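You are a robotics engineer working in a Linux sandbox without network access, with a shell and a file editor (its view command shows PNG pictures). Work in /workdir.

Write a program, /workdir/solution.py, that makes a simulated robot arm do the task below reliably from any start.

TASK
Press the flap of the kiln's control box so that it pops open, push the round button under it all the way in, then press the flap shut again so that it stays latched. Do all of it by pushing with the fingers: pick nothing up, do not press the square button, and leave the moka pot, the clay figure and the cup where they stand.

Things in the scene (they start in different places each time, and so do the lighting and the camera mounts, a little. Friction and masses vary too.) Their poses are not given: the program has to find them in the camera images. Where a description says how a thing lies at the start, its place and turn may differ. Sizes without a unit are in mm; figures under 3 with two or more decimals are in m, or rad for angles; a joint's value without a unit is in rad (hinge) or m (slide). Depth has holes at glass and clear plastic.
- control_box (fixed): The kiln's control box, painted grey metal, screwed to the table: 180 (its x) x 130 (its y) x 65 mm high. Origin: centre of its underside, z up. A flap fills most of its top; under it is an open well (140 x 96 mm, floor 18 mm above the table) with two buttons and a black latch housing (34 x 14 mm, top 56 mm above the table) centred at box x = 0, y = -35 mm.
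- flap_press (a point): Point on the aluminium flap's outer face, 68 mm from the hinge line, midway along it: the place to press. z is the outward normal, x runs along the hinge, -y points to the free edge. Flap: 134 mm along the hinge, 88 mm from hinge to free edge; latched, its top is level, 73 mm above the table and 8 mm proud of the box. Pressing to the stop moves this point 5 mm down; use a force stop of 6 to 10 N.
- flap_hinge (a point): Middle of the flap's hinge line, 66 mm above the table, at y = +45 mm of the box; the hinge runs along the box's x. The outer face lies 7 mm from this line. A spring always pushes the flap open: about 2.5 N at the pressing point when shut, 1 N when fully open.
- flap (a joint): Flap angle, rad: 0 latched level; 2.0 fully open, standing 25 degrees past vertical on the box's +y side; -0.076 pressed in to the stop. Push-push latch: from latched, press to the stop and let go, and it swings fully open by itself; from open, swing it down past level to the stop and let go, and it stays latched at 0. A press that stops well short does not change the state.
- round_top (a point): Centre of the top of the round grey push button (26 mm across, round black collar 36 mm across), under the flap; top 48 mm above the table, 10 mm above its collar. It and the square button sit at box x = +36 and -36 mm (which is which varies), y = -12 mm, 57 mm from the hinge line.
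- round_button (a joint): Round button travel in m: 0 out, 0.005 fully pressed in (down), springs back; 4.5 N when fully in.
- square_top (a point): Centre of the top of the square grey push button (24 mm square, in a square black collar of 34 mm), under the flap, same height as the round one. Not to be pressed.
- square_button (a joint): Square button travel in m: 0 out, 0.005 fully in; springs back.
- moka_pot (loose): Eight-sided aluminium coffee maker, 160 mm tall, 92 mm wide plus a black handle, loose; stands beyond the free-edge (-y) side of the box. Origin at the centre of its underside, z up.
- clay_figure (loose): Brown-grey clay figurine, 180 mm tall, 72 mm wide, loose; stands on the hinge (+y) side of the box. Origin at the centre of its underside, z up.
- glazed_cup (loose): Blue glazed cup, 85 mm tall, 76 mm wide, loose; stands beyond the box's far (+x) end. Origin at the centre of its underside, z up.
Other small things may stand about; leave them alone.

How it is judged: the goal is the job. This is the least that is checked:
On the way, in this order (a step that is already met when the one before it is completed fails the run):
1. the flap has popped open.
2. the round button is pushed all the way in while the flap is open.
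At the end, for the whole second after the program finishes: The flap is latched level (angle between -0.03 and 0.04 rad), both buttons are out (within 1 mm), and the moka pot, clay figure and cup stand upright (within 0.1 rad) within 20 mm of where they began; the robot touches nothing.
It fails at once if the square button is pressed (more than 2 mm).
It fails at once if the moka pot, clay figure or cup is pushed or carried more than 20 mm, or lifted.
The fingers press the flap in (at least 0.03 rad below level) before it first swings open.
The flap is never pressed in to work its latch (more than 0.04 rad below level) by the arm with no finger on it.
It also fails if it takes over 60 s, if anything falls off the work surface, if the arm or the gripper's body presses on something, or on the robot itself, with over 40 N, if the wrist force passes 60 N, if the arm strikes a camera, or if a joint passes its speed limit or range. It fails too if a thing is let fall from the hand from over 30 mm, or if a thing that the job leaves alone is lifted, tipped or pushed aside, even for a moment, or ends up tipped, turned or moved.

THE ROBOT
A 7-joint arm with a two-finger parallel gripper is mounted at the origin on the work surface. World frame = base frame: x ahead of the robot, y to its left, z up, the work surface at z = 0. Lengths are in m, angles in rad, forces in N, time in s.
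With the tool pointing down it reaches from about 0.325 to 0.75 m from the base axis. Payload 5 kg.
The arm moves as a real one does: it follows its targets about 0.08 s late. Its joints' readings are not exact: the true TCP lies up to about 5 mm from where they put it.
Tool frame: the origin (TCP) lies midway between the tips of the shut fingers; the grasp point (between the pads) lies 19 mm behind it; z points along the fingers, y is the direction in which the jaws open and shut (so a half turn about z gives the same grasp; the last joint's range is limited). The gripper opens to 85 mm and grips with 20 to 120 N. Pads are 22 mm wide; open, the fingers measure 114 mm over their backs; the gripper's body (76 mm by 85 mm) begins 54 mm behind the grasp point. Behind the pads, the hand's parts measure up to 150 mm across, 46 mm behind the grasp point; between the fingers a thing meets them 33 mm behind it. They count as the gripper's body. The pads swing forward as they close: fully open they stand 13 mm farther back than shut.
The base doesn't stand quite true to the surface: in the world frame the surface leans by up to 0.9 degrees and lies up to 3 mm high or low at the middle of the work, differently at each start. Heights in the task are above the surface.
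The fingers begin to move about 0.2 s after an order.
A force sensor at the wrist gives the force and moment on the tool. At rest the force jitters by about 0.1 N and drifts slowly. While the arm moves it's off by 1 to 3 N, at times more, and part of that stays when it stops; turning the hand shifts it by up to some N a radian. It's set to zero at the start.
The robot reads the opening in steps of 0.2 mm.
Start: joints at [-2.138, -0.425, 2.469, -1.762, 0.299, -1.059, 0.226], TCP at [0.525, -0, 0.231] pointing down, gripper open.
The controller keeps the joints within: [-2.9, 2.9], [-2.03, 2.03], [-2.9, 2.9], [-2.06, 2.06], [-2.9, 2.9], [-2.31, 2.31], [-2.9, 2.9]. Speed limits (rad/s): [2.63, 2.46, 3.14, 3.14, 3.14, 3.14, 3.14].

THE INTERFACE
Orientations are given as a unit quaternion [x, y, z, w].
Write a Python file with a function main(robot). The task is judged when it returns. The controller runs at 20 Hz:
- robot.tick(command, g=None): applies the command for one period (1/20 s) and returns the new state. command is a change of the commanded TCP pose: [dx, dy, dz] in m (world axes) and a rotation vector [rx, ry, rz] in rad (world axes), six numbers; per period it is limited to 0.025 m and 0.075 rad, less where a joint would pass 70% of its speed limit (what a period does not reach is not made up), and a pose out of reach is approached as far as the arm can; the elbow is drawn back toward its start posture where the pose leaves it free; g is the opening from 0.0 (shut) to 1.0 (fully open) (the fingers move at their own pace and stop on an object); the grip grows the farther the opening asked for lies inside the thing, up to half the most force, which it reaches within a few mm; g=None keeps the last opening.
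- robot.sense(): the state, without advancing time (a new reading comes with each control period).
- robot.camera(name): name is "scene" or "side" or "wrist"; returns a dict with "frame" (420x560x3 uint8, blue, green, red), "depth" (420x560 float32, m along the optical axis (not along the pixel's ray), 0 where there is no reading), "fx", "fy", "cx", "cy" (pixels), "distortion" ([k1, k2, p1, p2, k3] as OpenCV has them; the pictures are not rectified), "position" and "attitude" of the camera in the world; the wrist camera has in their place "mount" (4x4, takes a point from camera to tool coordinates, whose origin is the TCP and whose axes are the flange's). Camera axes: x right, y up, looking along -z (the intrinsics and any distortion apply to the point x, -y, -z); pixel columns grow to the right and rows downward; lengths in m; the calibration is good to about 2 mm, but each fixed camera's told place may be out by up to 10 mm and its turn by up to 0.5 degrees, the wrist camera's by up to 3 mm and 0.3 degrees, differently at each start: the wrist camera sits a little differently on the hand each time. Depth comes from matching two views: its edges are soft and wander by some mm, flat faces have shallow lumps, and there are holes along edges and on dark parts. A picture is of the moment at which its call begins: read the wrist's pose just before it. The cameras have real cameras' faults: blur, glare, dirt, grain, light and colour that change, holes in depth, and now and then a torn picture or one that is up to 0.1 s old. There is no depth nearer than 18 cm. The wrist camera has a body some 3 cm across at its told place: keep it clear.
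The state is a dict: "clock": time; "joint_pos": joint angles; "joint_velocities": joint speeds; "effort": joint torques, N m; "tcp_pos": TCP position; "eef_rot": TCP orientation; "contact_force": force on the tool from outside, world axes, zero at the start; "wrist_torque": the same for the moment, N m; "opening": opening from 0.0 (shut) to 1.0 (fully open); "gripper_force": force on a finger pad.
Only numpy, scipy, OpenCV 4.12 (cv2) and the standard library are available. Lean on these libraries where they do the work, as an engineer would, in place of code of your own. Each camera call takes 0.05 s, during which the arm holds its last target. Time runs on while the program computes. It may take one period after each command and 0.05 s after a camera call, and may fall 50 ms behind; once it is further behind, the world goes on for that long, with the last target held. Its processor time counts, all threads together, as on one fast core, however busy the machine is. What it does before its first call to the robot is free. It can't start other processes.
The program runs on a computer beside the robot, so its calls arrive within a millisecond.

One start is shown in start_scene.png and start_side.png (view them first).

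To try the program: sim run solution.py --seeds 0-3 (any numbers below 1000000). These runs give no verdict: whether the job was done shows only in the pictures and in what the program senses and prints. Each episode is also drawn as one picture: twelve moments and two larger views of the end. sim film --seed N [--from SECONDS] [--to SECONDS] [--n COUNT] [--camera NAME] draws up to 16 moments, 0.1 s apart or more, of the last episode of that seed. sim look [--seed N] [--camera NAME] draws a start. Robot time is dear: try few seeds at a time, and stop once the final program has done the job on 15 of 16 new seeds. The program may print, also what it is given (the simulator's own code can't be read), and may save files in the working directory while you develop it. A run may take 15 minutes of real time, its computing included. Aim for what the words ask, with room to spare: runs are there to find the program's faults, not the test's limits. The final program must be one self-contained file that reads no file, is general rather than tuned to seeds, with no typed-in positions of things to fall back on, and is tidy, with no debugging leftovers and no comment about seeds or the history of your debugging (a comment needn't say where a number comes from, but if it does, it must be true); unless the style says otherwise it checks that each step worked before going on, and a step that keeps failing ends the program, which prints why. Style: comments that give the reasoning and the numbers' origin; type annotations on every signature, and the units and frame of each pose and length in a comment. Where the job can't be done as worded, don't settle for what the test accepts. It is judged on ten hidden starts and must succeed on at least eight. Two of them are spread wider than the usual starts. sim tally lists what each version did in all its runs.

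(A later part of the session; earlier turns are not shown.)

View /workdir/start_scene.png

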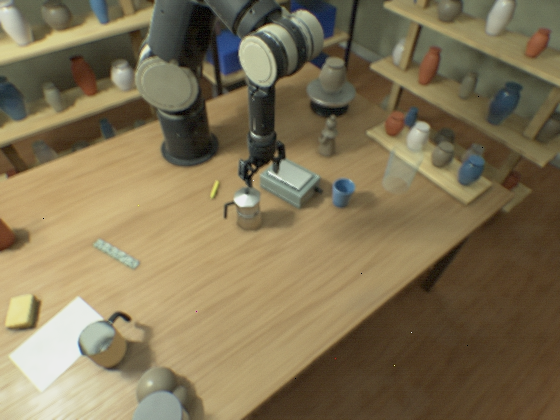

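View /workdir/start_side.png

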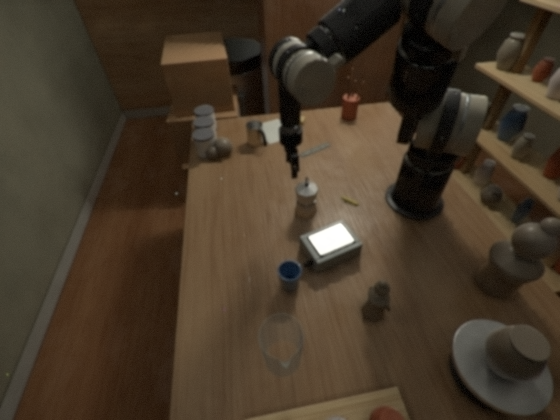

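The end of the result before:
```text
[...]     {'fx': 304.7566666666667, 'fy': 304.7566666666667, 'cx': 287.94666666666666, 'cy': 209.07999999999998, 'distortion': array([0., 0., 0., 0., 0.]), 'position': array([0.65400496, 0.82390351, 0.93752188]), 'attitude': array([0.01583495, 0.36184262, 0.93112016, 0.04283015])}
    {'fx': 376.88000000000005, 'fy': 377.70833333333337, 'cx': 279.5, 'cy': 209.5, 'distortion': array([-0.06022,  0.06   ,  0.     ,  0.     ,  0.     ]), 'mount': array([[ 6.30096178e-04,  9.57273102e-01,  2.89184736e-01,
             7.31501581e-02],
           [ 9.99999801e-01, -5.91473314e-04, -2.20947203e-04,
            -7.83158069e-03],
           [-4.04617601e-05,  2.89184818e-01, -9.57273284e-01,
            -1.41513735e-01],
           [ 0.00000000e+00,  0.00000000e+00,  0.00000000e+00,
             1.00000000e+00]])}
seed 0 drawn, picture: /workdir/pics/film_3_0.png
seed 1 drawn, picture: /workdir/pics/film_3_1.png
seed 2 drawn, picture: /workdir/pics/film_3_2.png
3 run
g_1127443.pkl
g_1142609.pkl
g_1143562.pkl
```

```bash
cd /workdir; cat > viz.py <<'E'
import numpy as np, cv2, pickle, glob
from scipy.spatial.transform import Rotation as R
def cloud(c,s=None):
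    d=c['depth']; v,u=np.nonzero(d>0)
    K=np.array([[c['fx'],0,c['cx']],[0,c['fy'],c['cy']],[0,0,1]])
    n=cv2.undistortPoints(np.c_[u,v].astype(np.float32)[:,None],K,c['distortion'])[:,0]
    z=d[v,u]; p=np.c_[n[:,0]*z,-n[:,1]*z,-z]
    if 'mount' in c:
        p=p@c['mount'][:3,:3].T+c['mount'][:3,3]; p=R.from_quat(s['eef_rot']).apply(p)+s['tcp_pos']
    else: p=R.from_quat(c['attitude']).apply(p)+c['position']
    return p,c['frame'][v,u]
def hm(p,res=0.004):
    i=((1.0-p[:,0])/res).astype(int); j=((0.5-p[:,1])/res).astype(int); N=int(0.8/res)
    ok=(i>=0)&(i<N)&(j>=0)&(j<N)&(p[:,2]<0.21)
    H=np.full((N,N),-1.0); np.maximum.at(H,(i[ok],j[ok]),p[ok,2])
    im=cv2.applyColorMap(np.clip((H+0.01)/0.12*255,0,255).astype(np.uint8),cv2.COLORMAP_TURBO); im[H<-0.5]=0
    return cv2.resize(im,(480,480),interpolation=cv2.INTER_NEAREST)
if __name__=='__main__':
  rows=[]
  for f in sorted(glob.glob('data/g_*')):
    o=pickle.load(open(f,'rb'))
    rows.append(np.hstack([hm(cloud(o['scene'][0])[0]),hm(cloud(o['side'][0])[0]),hm(cloud(o['wrist'][0],o['s0'])[0],0.8/480),hm(cloud(o['wrist1'][0],o['s1'])[0],0.8/480)]))
  cv2.imwrite('a.png',np.vstack(rows))
E
python3 viz.py
```

View /workdir/a.png

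View /workdir/pics/film_3_0.png

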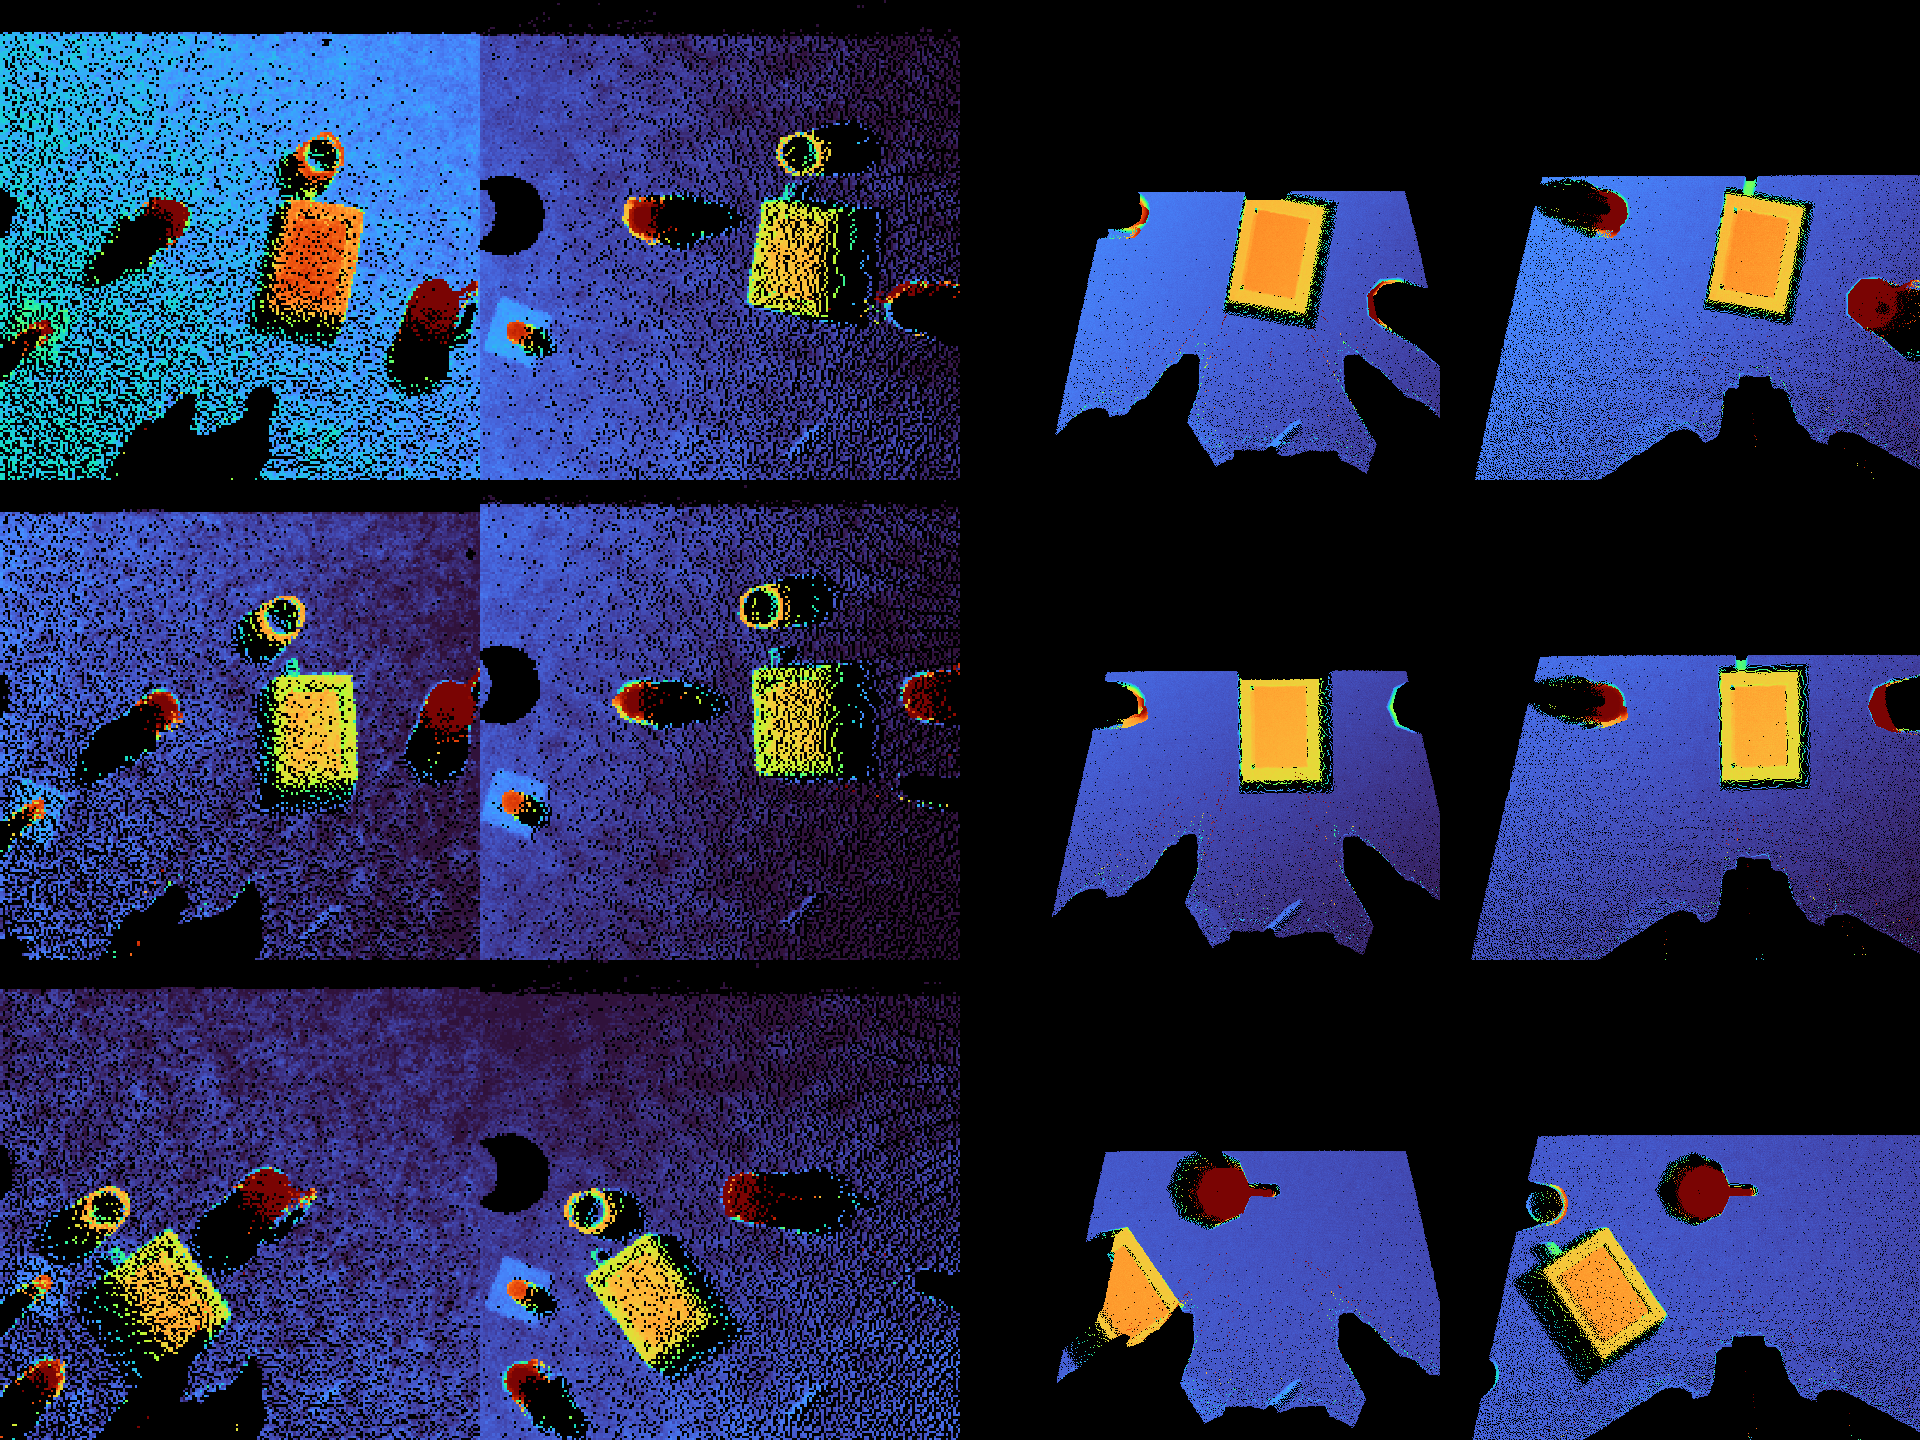

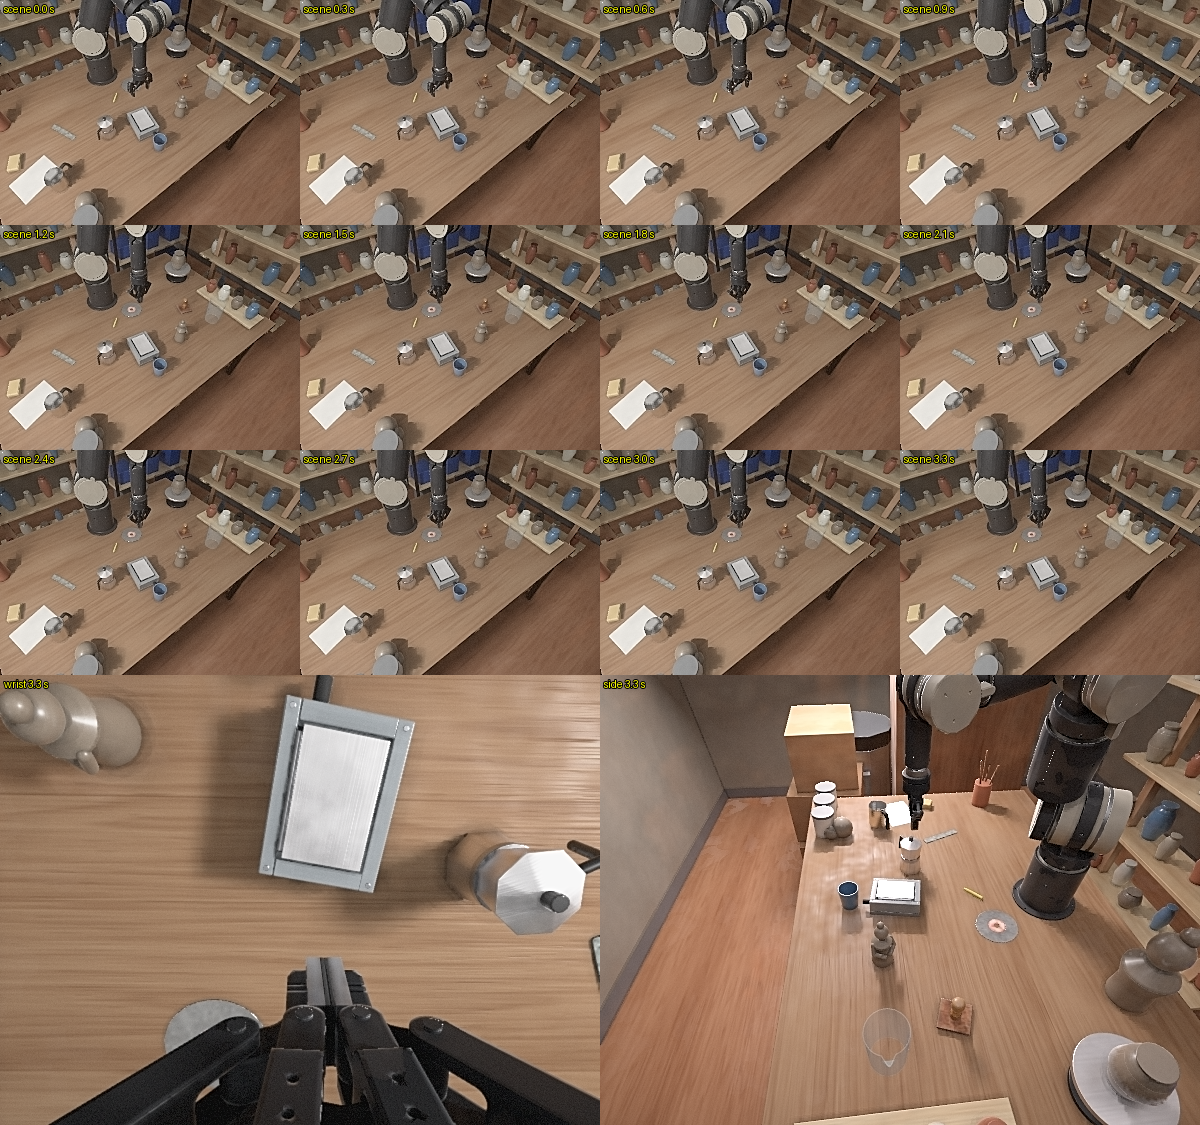

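```bash
cd /workdir; for s in $(seq 10 33); do sim look --seed $s --camera side; done > l.txt; python3 -c "
import cv2,numpy as np
im=[cv2.imread(l.split()[-1])[90:370,150:470] for l in open('l.txt')]
cv2.imwrite('a.png',np.vstack([np.hstack(im[i*6:i*6+6]) for i in range(4)]))"
```

View /workdir/a.png

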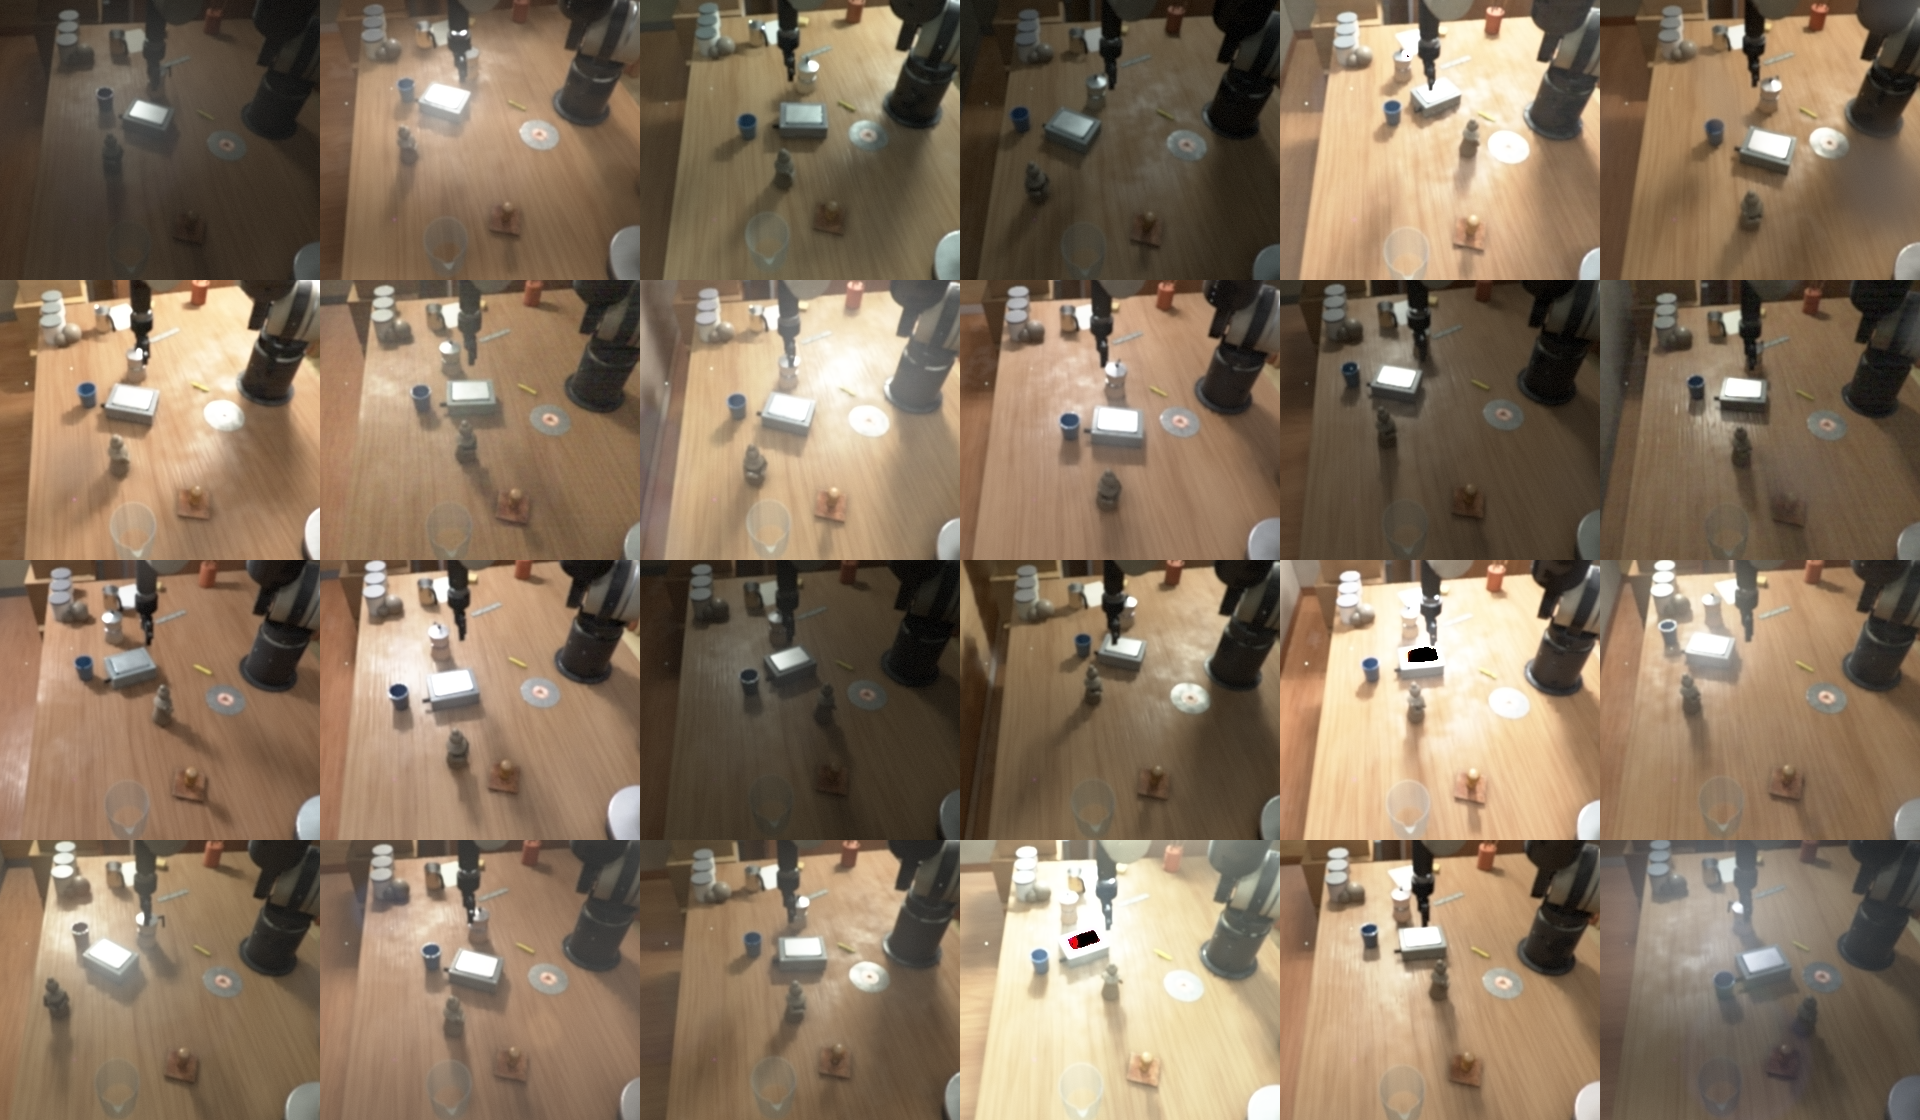

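```bash
cd /workdir; cat > solution.py <<'E'
"""Open the flap of the kiln's control box, push the round button, latch the flap again.

Everything is pushed with the tips of the shut fingers, the hand pointing down.

Units are m, rad, N and s. Frames:
  world  the robot's base frame.
  box    origin at the centre of the box's underside, x along the hinge toward the far
         end, y toward the hinge, z up.
  tool   origin at the TCP, z along the fingers, y along the jaws' travel.
"""
from typing import Any, NamedTuple

import cv2
import numpy as np
from numpy.typing import ArrayLike
from scipy.optimize import least_squares
from scipy.spatial.transform import Rotation

# Sizes from the task description (m, box frame).
BOX_HALF = np.array([0.090, 0.065])  # half the outline, x and y
RIM_Z = 0.065                        # top of the box around the flap
FLAP_Z = 0.073                       # top of the latched flap
HINGE_Y, HINGE_Z = 0.045, 0.066
FLAP_LENGTH = 0.088                  # hinge line to free edge
FACE_OFFSET = 0.007                  # hinge line to outer face
PRESS_RADIUS = 0.068                 # hinge line to pressing point
BUTTON_X, BUTTON_Y, BUTTON_Z = 0.036, -0.012, 0.048  # the tops lie at +x and -x
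COLLAR_Z = 0.038
ROUND_HALF, ROUND_COLLAR_HALF = 0.013, 0.018
SQUARE_HALF, SQUARE_COLLAR_HALF = 0.012, 0.017
STROKE = 0.005                       # travel to the stop, of flap and button alike
OPEN_ANGLE = 2.0                     # rad
PAD_HALF = 0.011                     # m along tool x: half a pad's width

# TCP height for travelling and looking (m, box frame): 70 mm over the tallest thing,
# the 180 mm figure, and high enough for the wrist camera to see the whole box.
TRAVEL_Z = 0.25
PERIOD = 0.05  # s, the controller runs at 20 Hz
ATTEMPTS = 3   # tries of a step before the program gives up


class StepFailed(Exception):
    """A step did not work; the message says why."""


class Pose(NamedTuple):
    """A frame in the world: its origin (m, world) and the turn from its axes to the world's."""
    pos: np.ndarray
    rot: Rotation

    def to_world(self, points: ArrayLike) -> np.ndarray:
        """Points (m) from this frame to the world."""
        return np.asarray(points) @ self.rot.as_matrix().T + self.pos

    def to_local(self, points: ArrayLike) -> np.ndarray:
        """Points (m) from the world to this frame."""
        return (np.asarray(points) - self.pos) @ self.rot.as_matrix()


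# ---------------------------------------------------------------------------- seeing

class View:
    """One picture, with its camera's pose and its depth as points (m, world)."""

    FLIP = np.array([1.0, -1.0, -1.0])  # between OpenCV's camera axes and the robot's

    def __init__(self, robot: Any, name: str) -> None:
        state = robot.sense()
        shot = robot.camera(name)
        if name == "wrist":
            tool = tool_pose(state)
            mount = np.asarray(shot["mount"])
            self.pose = Pose(tool.to_world(mount[:3, 3]),
                             tool.rot * Rotation.from_matrix(mount[:3, :3]))
        else:
            self.pose = Pose(np.asarray(shot["position"]), Rotation.from_quat(shot["attitude"]))
        self.matrix = np.array([[shot["fx"], 0, shot["cx"]], [0, shot["fy"], shot["cy"]], [0, 0, 1]])
        self.distortion = np.asarray(shot["distortion"], float)
        self.grey = cv2.cvtColor(shot["frame"], cv2.COLOR_BGR2GRAY).astype(np.float32)
        rows, cols = np.nonzero(shot["depth"] > 0)
        self.points = np.empty((0, 3))
        if len(rows):
            pixels = np.column_stack([cols, rows]).astype(np.float32)[:, None]
            rays = cv2.undistortPoints(pixels, self.matrix, self.distortion)[:, 0]
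            rays = np.column_stack([rays, np.ones(len(rays))]) * self.FLIP
            self.points = self.pose.to_world(rays * shot["depth"][rows, cols, None])

    def brightness(self, grid: np.ndarray) -> np.ndarray:
        """The picture's grey levels at an H x W x 3 grid of points (m, world)."""
        local = self.pose.to_local(grid.reshape(-1, 3)) * self.FLIP
        pixels, _ = cv2.projectPoints(local, np.zeros(3), np.zeros(3), self.matrix, self.distortion)
        pixels = pixels.reshape(*grid.shape[:2], 2).astype(np.float32)
        return cv2.remap(self.grey, pixels, None, cv2.INTER_LINEAR)


def tool_pose(state: dict) -> Pose:
    """The measured tool frame in the world."""
    return Pose(np.array(state["tcp_pos"]), Rotation.from_quat(state["eef_rot"]))


def fit_table(points: np.ndarray) -> Pose:
    """A frame lying in the table, as near the world frame as can be; points in m, world.

    Each picture gets its own, which takes out the base's lean and the camera's error.
    """
    # Only the table within the arm's reach (0.75 m) and a little beyond is of interest.
    points = points[::11]
    points = points[np.hypot(points[:, 0], points[:, 1]) < 0.9]
    design = np.column_stack([points[:, :2], np.ones(len(points))])
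    plane = np.zeros(3)
    # The first band (m) holds the worst camera error but not the 65 mm high box.
    for band in (0.04, 0.02, 0.01, 0.005):
        near = np.abs(points[:, 2] - design @ plane) < band
        if near.sum() < 200:
            raise StepFailed("the table is not seen in the depth picture")
        plane = np.linalg.lstsq(design[near], points[near, 2], rcond=None)[0]
    return Pose(np.array([0, 0, plane[2]]), Rotation.from_rotvec([plane[1], -plane[0], 0]))


def on_table(table: Pose, centre: np.ndarray, yaw: float) -> Pose:
    """The world pose of a frame standing at centre (m, table frame x and y), turned by yaw (rad)."""
    return Pose(table.to_world([*centre, 0.0]), table.rot * Rotation.from_euler("z", yaw))


def occupancy(xy: np.ndarray, half: float, cell: float) -> np.ndarray:
    """A 0/1 grid, indexed [y, x], of the cells that hold a point; it spans +-half (all in m)."""
    size = round(2 * half / cell)
    index = np.floor((xy + half) / cell).astype(int)
    index = index[((index >= 0) & (index < size)).all(axis=1)]
    grid = np.zeros((size, size), np.uint8)
    grid[index[:, 1], index[:, 0]] = 1
    return grid


def at_box_height(z: np.ndarray) -> np.ndarray:
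    """Which heights (m over the table) fit the box's top, allowing 10 mm for depth noise."""
    return (z > RIM_Z - 0.01) & (z < FLAP_Z + 0.01)


def outline_distance(xy: np.ndarray, yaw: float) -> np.ndarray:
    """How far (m) points, given from the box's centre, lie outside its outline turned by yaw."""
    c, s = np.cos(yaw), np.sin(yaw)
    return (np.abs(xy @ np.array([[c, -s], [s, c]])) - BOX_HALF).max(axis=-1)


def search_box(views: list[View]) -> Pose:
    """The box frame in the world, to some 20 mm: the best match to its top in a plan view."""
    half, cell = 0.9, 0.006  # m; a cell holds about two pixels of a fixed camera
    top, low = [], []
    for view in views:
        table = fit_table(view.points)
        points = table.to_local(view.points)
        top.append(occupancy(points[at_box_height(points[:, 2]), :2], half, cell))
        low.append(occupancy(points[np.abs(points[:, 2]) < 0.02, :2], half, cell))
    # +1 at the box's height, -1 on bare table, 0 where glare or the arm hides the place.
    plan = np.max(top, axis=0).astype(np.float32) - np.max(low, axis=0)
    reach = np.arange(-26, 27) * cell  # m, covers the box's half diagonal and the ring below
    offsets = np.stack(np.meshgrid(reach, reach), axis=-1)
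    matches = []
    for yaw in np.radians(np.arange(0, 180, 5)):
        distance = outline_distance(offsets, yaw)
        inside = distance < 0
        ring = (distance > 0.005) & (distance < 0.03)  # m; tells the box from wider things
        kernel = inside / inside.sum() - 0.5 * ring / ring.sum()
        _, score, _, place = cv2.minMaxLoc(cv2.filter2D(plan, -1, kernel.astype(np.float32)))
        matches.append((score, place, yaw))
    score, place, yaw = max(matches)
    print('search', score)#DEV
    if score < 0.6:  # a perfect match scores 1.5
        raise StepFailed("nothing on the table looks like the control box")
    centre = (np.array(place) + 0.5) * cell - half
    # The outline is the same after a half turn; the box's +x end is the one far from the base.
    if centre @ [np.cos(yaw), np.sin(yaw)] < 0:
        yaw -= np.pi
    return on_table(table, centre, yaw)


def refine_box(view: View, guess: Pose) -> Pose:
    """The box frame in the world, from its outline in a wrist picture taken above the guess."""
    half, cell = 0.16, 0.001  # m; a cell is about one pixel from the travelling height
    table = fit_table(view.points)
    heading = (table.rot.inv() * guess.rot).as_rotvec()[2]
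    guess = on_table(table, table.to_local(guess.pos)[:2], heading)
    points = guess.to_local(view.points)
    mask = occupancy(points[at_box_height(points[:, 2]), :2], half, cell)
    # Fill the gaps between pixels, then drop stray points along the edges.
    for operation in (cv2.MORPH_CLOSE, cv2.MORPH_OPEN):
        mask = cv2.morphologyEx(mask, operation, np.ones((5, 5), np.uint8))
    contours, _ = cv2.findContours(mask, cv2.RETR_EXTERNAL, cv2.CHAIN_APPROX_NONE)
    if not contours:
        raise StepFailed("the wrist camera does not see the box")
    outline = (max(contours, key=cv2.contourArea)[:, 0] + 0.5) * cell - half

    def misfit(p: np.ndarray) -> np.ndarray:
        """p: shift x, y (m, guessed box frame), turn (rad), swelling of the soft edges (m)."""
        return outline_distance(outline - p[:2], p[2]) - p[3]

    middle = (outline.min(axis=0) + outline.max(axis=0)) / 2
    fit = least_squares(misfit, [*middle, 0, 0], loss="soft_l1", f_scale=0.001, x_scale=[1, 1, 10, 1])
    # Depth edges wander by some mm; 4 mm is allowed for that.
    print('refine', fit.x.round(4), np.mean(np.abs(fit.fun) < 0.004))#DEV
    if np.mean(np.abs(fit.fun) < 0.004) < 0.7 or abs(fit.x[3]) > 0.004:
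        raise StepFailed("the outline seen by the wrist camera does not fit the box")
    return on_table(guess, fit.x[:2], fit.x[2])


def flap_state(view: View, box: Pose) -> str:
    """'latched', 'open' or 'unclear', from the heights seen where the latched flap lies."""
    points = box.to_local(view.points)
    # The flap's area less about 10 mm all round (m, box frame), and nothing as high as the hand.
    z = points[(np.abs(points) < [0.057, 0.035, 0.2]).all(axis=1), 2]
    print('state', len(z), np.percentile(z, [5, 50, 95]).round(4) if len(z) else 0)#DEV
    if len(z) > 500:  # of some 10000 pixels; glare may take most of them
        if np.mean(np.abs(z - FLAP_Z) < 0.005) > 0.8:
            return "latched"
        if np.mean(z < RIM_Z) > 0.9:
            return "open"
    return "unclear"


def find_round_button(view: View, box: Pose) -> np.ndarray:
    raise StepFailed("todo")


# ---------------------------------------------------------------------------- moving

class Arm:
    """Moves the TCP with the fingers shut, and keeps count of the commanded pose (world)."""

    def __init__(self, robot: Any) -> None:
        self.robot = robot
        self.state = robot.sense()
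        self.target = tool_pose(self.state)
        self.force_zero = np.zeros(3)  # N, world

    def force(self) -> np.ndarray:
        """The force on the tool (N, world) since the last tare."""
        return self.state["contact_force"] - self.force_zero

    def step(self, pose: Pose) -> None:
        """Command a tool pose (world) for one period."""
        turn = (pose.rot * self.target.rot.inv()).as_rotvec()
        self.state = self.robot.tick([*(pose.pos - self.target.pos), *turn], 0.0)
        self.target = pose

    def hold(self, seconds: float) -> np.ndarray:
        """Stand still; returns the mean force meanwhile (N, world)."""
        forces = []
        for _ in range(round(seconds / PERIOD)):
            self.step(self.target)
            forces.append(self.force())
        return np.mean(forces, axis=0)

    def tare(self) -> None:
        """Zero the force at rest in free air, since moving and turning shift it by some N."""
        self.force_zero = self.force_zero + self.hold(0.15)

    def glide(self, goal: Pose, speed: float, force_limit: float = np.inf) -> None:
        """Go straight to a tool pose (world), at speed (m/s) at most, easing in and out."""
        start = self.target
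        shift = goal.pos - start.pos
        turn = (goal.rot * start.rot.inv()).as_rotvec()
        # A cosine ramp peaks at pi/2 of its mean; 1.2 rad/s is 80% of the controller's limit.
        seconds = np.pi / 2 * max(np.linalg.norm(shift) / speed, np.linalg.norm(turn) / 1.2)
        for share in ease(max(seconds, 0.2)):
            self.step(Pose(start.pos + share * shift, Rotation.from_rotvec(share * turn) * start.rot))
            if np.linalg.norm(self.force()) > force_limit:
                raise StepFailed("the hand met something on its way")

    def move(self, goal: Pose, speed: float = 0.25) -> None:
        """Go through free air to a tool pose (world), come to rest there and tare; speed in m/s."""
        for _ in range(ATTEMPTS):
            # 15 N is well over the sensor's error in motion and well under the 40 N allowed.
            self.glide(goal, speed, force_limit=15.0)
            self.hold(0.25)  # three times the arm's lag
            self.tare()
            here = tool_pose(self.state)
            if np.linalg.norm(here.pos - goal.pos) < 0.002 and (here.rot.inv() * goal.rot).magnitude() < 0.02:
                return
            print('resync', here.pos - goal.pos)#DEV
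            # The controller drops what a period does not reach, so count anew from here.
            self.target = here
        raise StepFailed(f"the arm cannot reach {np.round(goal.pos, 3)}")


def ease(seconds: float) -> np.ndarray:
    """The share of a motion done after each period, along a cosine ramp."""
    count = int(np.ceil(seconds / PERIOD))
    return (1 - np.cos(np.pi * np.arange(1, count + 1) / count)) / 2


def hand_at(box: Pose, point: ArrayLike) -> Pose:
    """The tool pose (world) with the TCP at point (m, box frame).

    The jaws lie along the hinge, so the hand's wide parts (150 mm) point neither at the open
    flap nor at the figure or the moka pot. The camera, on tool +x, is on the free-edge side,
    from where the open flap hides nothing.
    """
    return Pose(box.to_world(point), box.rot * Rotation.from_matrix([[0, -1, 0], [-1, 0, 0], [0, 0, -1]]))


def go_look(arm: Arm, box: Pose) -> None:
    """Bring the box to the middle of the part of the wrist picture that the fingers leave free."""
    arm.move(hand_at(box, [0, 0.033, TRAVEL_Z]))


def rise(arm: Arm, box: Pose, z: float, speed: float = 0.25) -> None:
    """Lift the TCP straight up to height z (m, box frame), at speed (m/s)."""
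    x, y, _ = box.to_local(arm.target.pos)
    arm.glide(Pose(box.to_world([x, y, z]), arm.target.rot), speed)


def press(arm: Arm, box: Pose, stop_z: float, force: float) -> float:
    """Push down from where the TCP is until force (N) holds; returns its height (m, box frame)."""
    up = box.rot.apply([0, 0, 1])
    while box.to_local(arm.target.pos)[2] > stop_z - 0.012:
        if arm.force() @ up > force and arm.hold(0.2) @ up > force - 1:
            break
        arm.step(Pose(arm.target.pos - up * 0.006 * PERIOD, arm.target.rot))
    return box.to_local(arm.state["tcp_pos"])[2]


def closing_point(angle: float) -> np.ndarray:
    """Where the TCP is (m, box frame) when it holds the flap at angle (rad, 0 to pi/2)."""
    radius = np.interp(angle, [0, np.pi / 2], [PRESS_RADIUS + PAD_HALF, 0.062])
    return np.array([0,
                     HINGE_Y - radius * np.cos(angle) + FACE_OFFSET * np.sin(angle) + PAD_HALF,
                     HINGE_Z + radius * np.sin(angle) + FACE_OFFSET * np.cos(angle)])


def main(robot: Any) -> None:
    cv2.setNumThreads(1)
    arm = Arm(robot)
    arm.move(Pose(arm.target.pos + [0, 0, 0.08], arm.target.rot))
    box = search_box([View(robot, n) for n in ("scene", "side", "wrist")])
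    for _ in range(2):
        go_look(arm, box)
        box = refine_box(View(robot, "wrist"), box)
    robot.box = box#DEV
    print(flap_state(View(robot, "wrist"), box))
    y = HINGE_Y - PRESS_RADIUS
    arm.move(hand_at(box, [0, y, FLAP_Z + 0.01]))
    print(press(arm, box, FLAP_Z - STROKE, 7))
    rise(arm, box, FLAP_Z + 0.02, 0.06)
    arm.glide(hand_at(box, [0, -0.06, 0.17]), 0.15)
    go_look(arm, box)
    print(flap_state(View(robot, "wrist"), box))
    arm.move(hand_at(box, [0, 0.01, 0.17]))
    View(robot, "wrist"); View(robot, "wrist")
    arm.move(hand_at(box, [0, 0.113, 0.17]))
    arm.move(hand_at(box, [0, 0.113, 0.128]))
    arm.glide(hand_at(box, closing_point(np.pi / 2)), 0.08, 15)
    for s in ease(2.5):
        arm.step(hand_at(box, closing_point(np.pi / 2 + s * (0.1 - np.pi / 2))))
    print(press(arm, box, FLAP_Z - STROKE, 7))
    rise(arm, box, FLAP_Z + 0.02, 0.06)
    go_look(arm, box)
    print(flap_state(View(robot, "wrist"), box))
E
cat > wrap.txt <<'E'

import pickle as _pk
_main = main
class _Rec:
    def __init__(s, r): s.r=r; s.log=[]; s.cams=[]; s.box=None
    def sense(s): return s.r.sense()
    def tick(s,c,g=None):
        st=s.r.tick(c,g); s.log.append((np.array(c),st)); return st
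    def camera(s,n):
        st=s.r.sense(); c=s.r.camera(n); s.cams.append((n,st,c)); return c
def main(robot):
    r=_Rec(robot)
    try: _main(r)
    finally:
        k=int(abs(r.cams[0][2]['position'][0])*1e6); print('rec',k)
        _pk.dump(dict(log=r.log,cams=r.cams,box=None if r.box is None else (r.box.pos,r.box.rot.as_quat())),open('data/r_%d.pkl'%k,'wb'))
E
cat solution.py wrap.txt > dev.py; sim run dev.py --seeds 0-1
```

```text
seed 0: ran (27.16 s, 0.16 s of it while the program computed)
  peaks (forces smoothed over 0.04 s; joint_speed as a share of its limit): {'wrist_N': 29.2, 'joint_speed': 0.3}
  printed:
    search 1.3835477828979492
    refine [ 0.0057  0.0043 -0.005  -0.0004] 1.0
    refine [ 0.      0.0002 -0.0034 -0.0005] 1.0
    state 11201 [0.0719 0.0731 0.0743]
    latched
    resync [0.00099231 0.00190201 0.00155133]
    resync [-0.00101614 -0.00191107 -0.00169347]
    0.06890261656128488
    state 8304 [0.0173 0.0192 0.0493]
    open
    resync [0.00088619 0.0014019  0.00291201]
    resync [-0.00074505 -0.00141703 -0.0025769 ]
    resync [0.00104719 0.00074939 0.00335662]
    resync [-0.00115689 -0.0002467  -0.00336694]
    0.06911161952682549
    state 11353 [0.0722 0.0734 0.0745]
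    latched
    rec 1127443
seed 1: ran (30.15 s, 0.15 s of it while the program computed)
  peaks (forces smoothed over 0.04 s; joint_speed as a share of its limit): {'wrist_N': 31.38, 'joint_speed': 0.37}
  printed:
    search 1.3268417119979858
    refine [ 0.0097  0.0031 -0.0089 -0.0004] 1.0
    refine [-0.0005  0.     -0.0003 -0.0004] 1.0
    state 11272 [0.0717 0.0729 0.0741]
    latched
    resync [-0.00036478  0.00218045  0.00146792]
    resync [ 0.00041112 -0.00225476 -0.00135077]
    0.06904530682270323
    resync [ 0.00107084 -0.00252536 -0.00039079]
    resync [-0.00136141  0.00301252  0.00032603]
    state 8270 [0.0169 0.0187 0.0489]
    open
    resync [-0.0004452   0.00275828  0.00250179]
    resync [ 0.00073703 -0.00303507 -0.00221123]
    resync [ 0.00163407 -0.00200218  0.00014404]
    resync [-0.0018198   0.00203367 -0.00029911]
    resync [-0.00020095  0.00250141  0.0028977 ]
    resync [ 0.00011963 -0.00247346 -0.00291445]
    0.06919426507709958
    resync [ 0.00110401 -0.00177095 -0.0006588 ]
    resync [-0.00120014  0.00203096  0.00054578]
    state 11198 [0.0719 0.0731 0.0743]
    latched
    rec 1143562
seed 0 drawn, picture: /workdir/pics/film_5_0.png
seed 1 drawn, picture: /workdir/pics/film_5_1.png
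2 run
```

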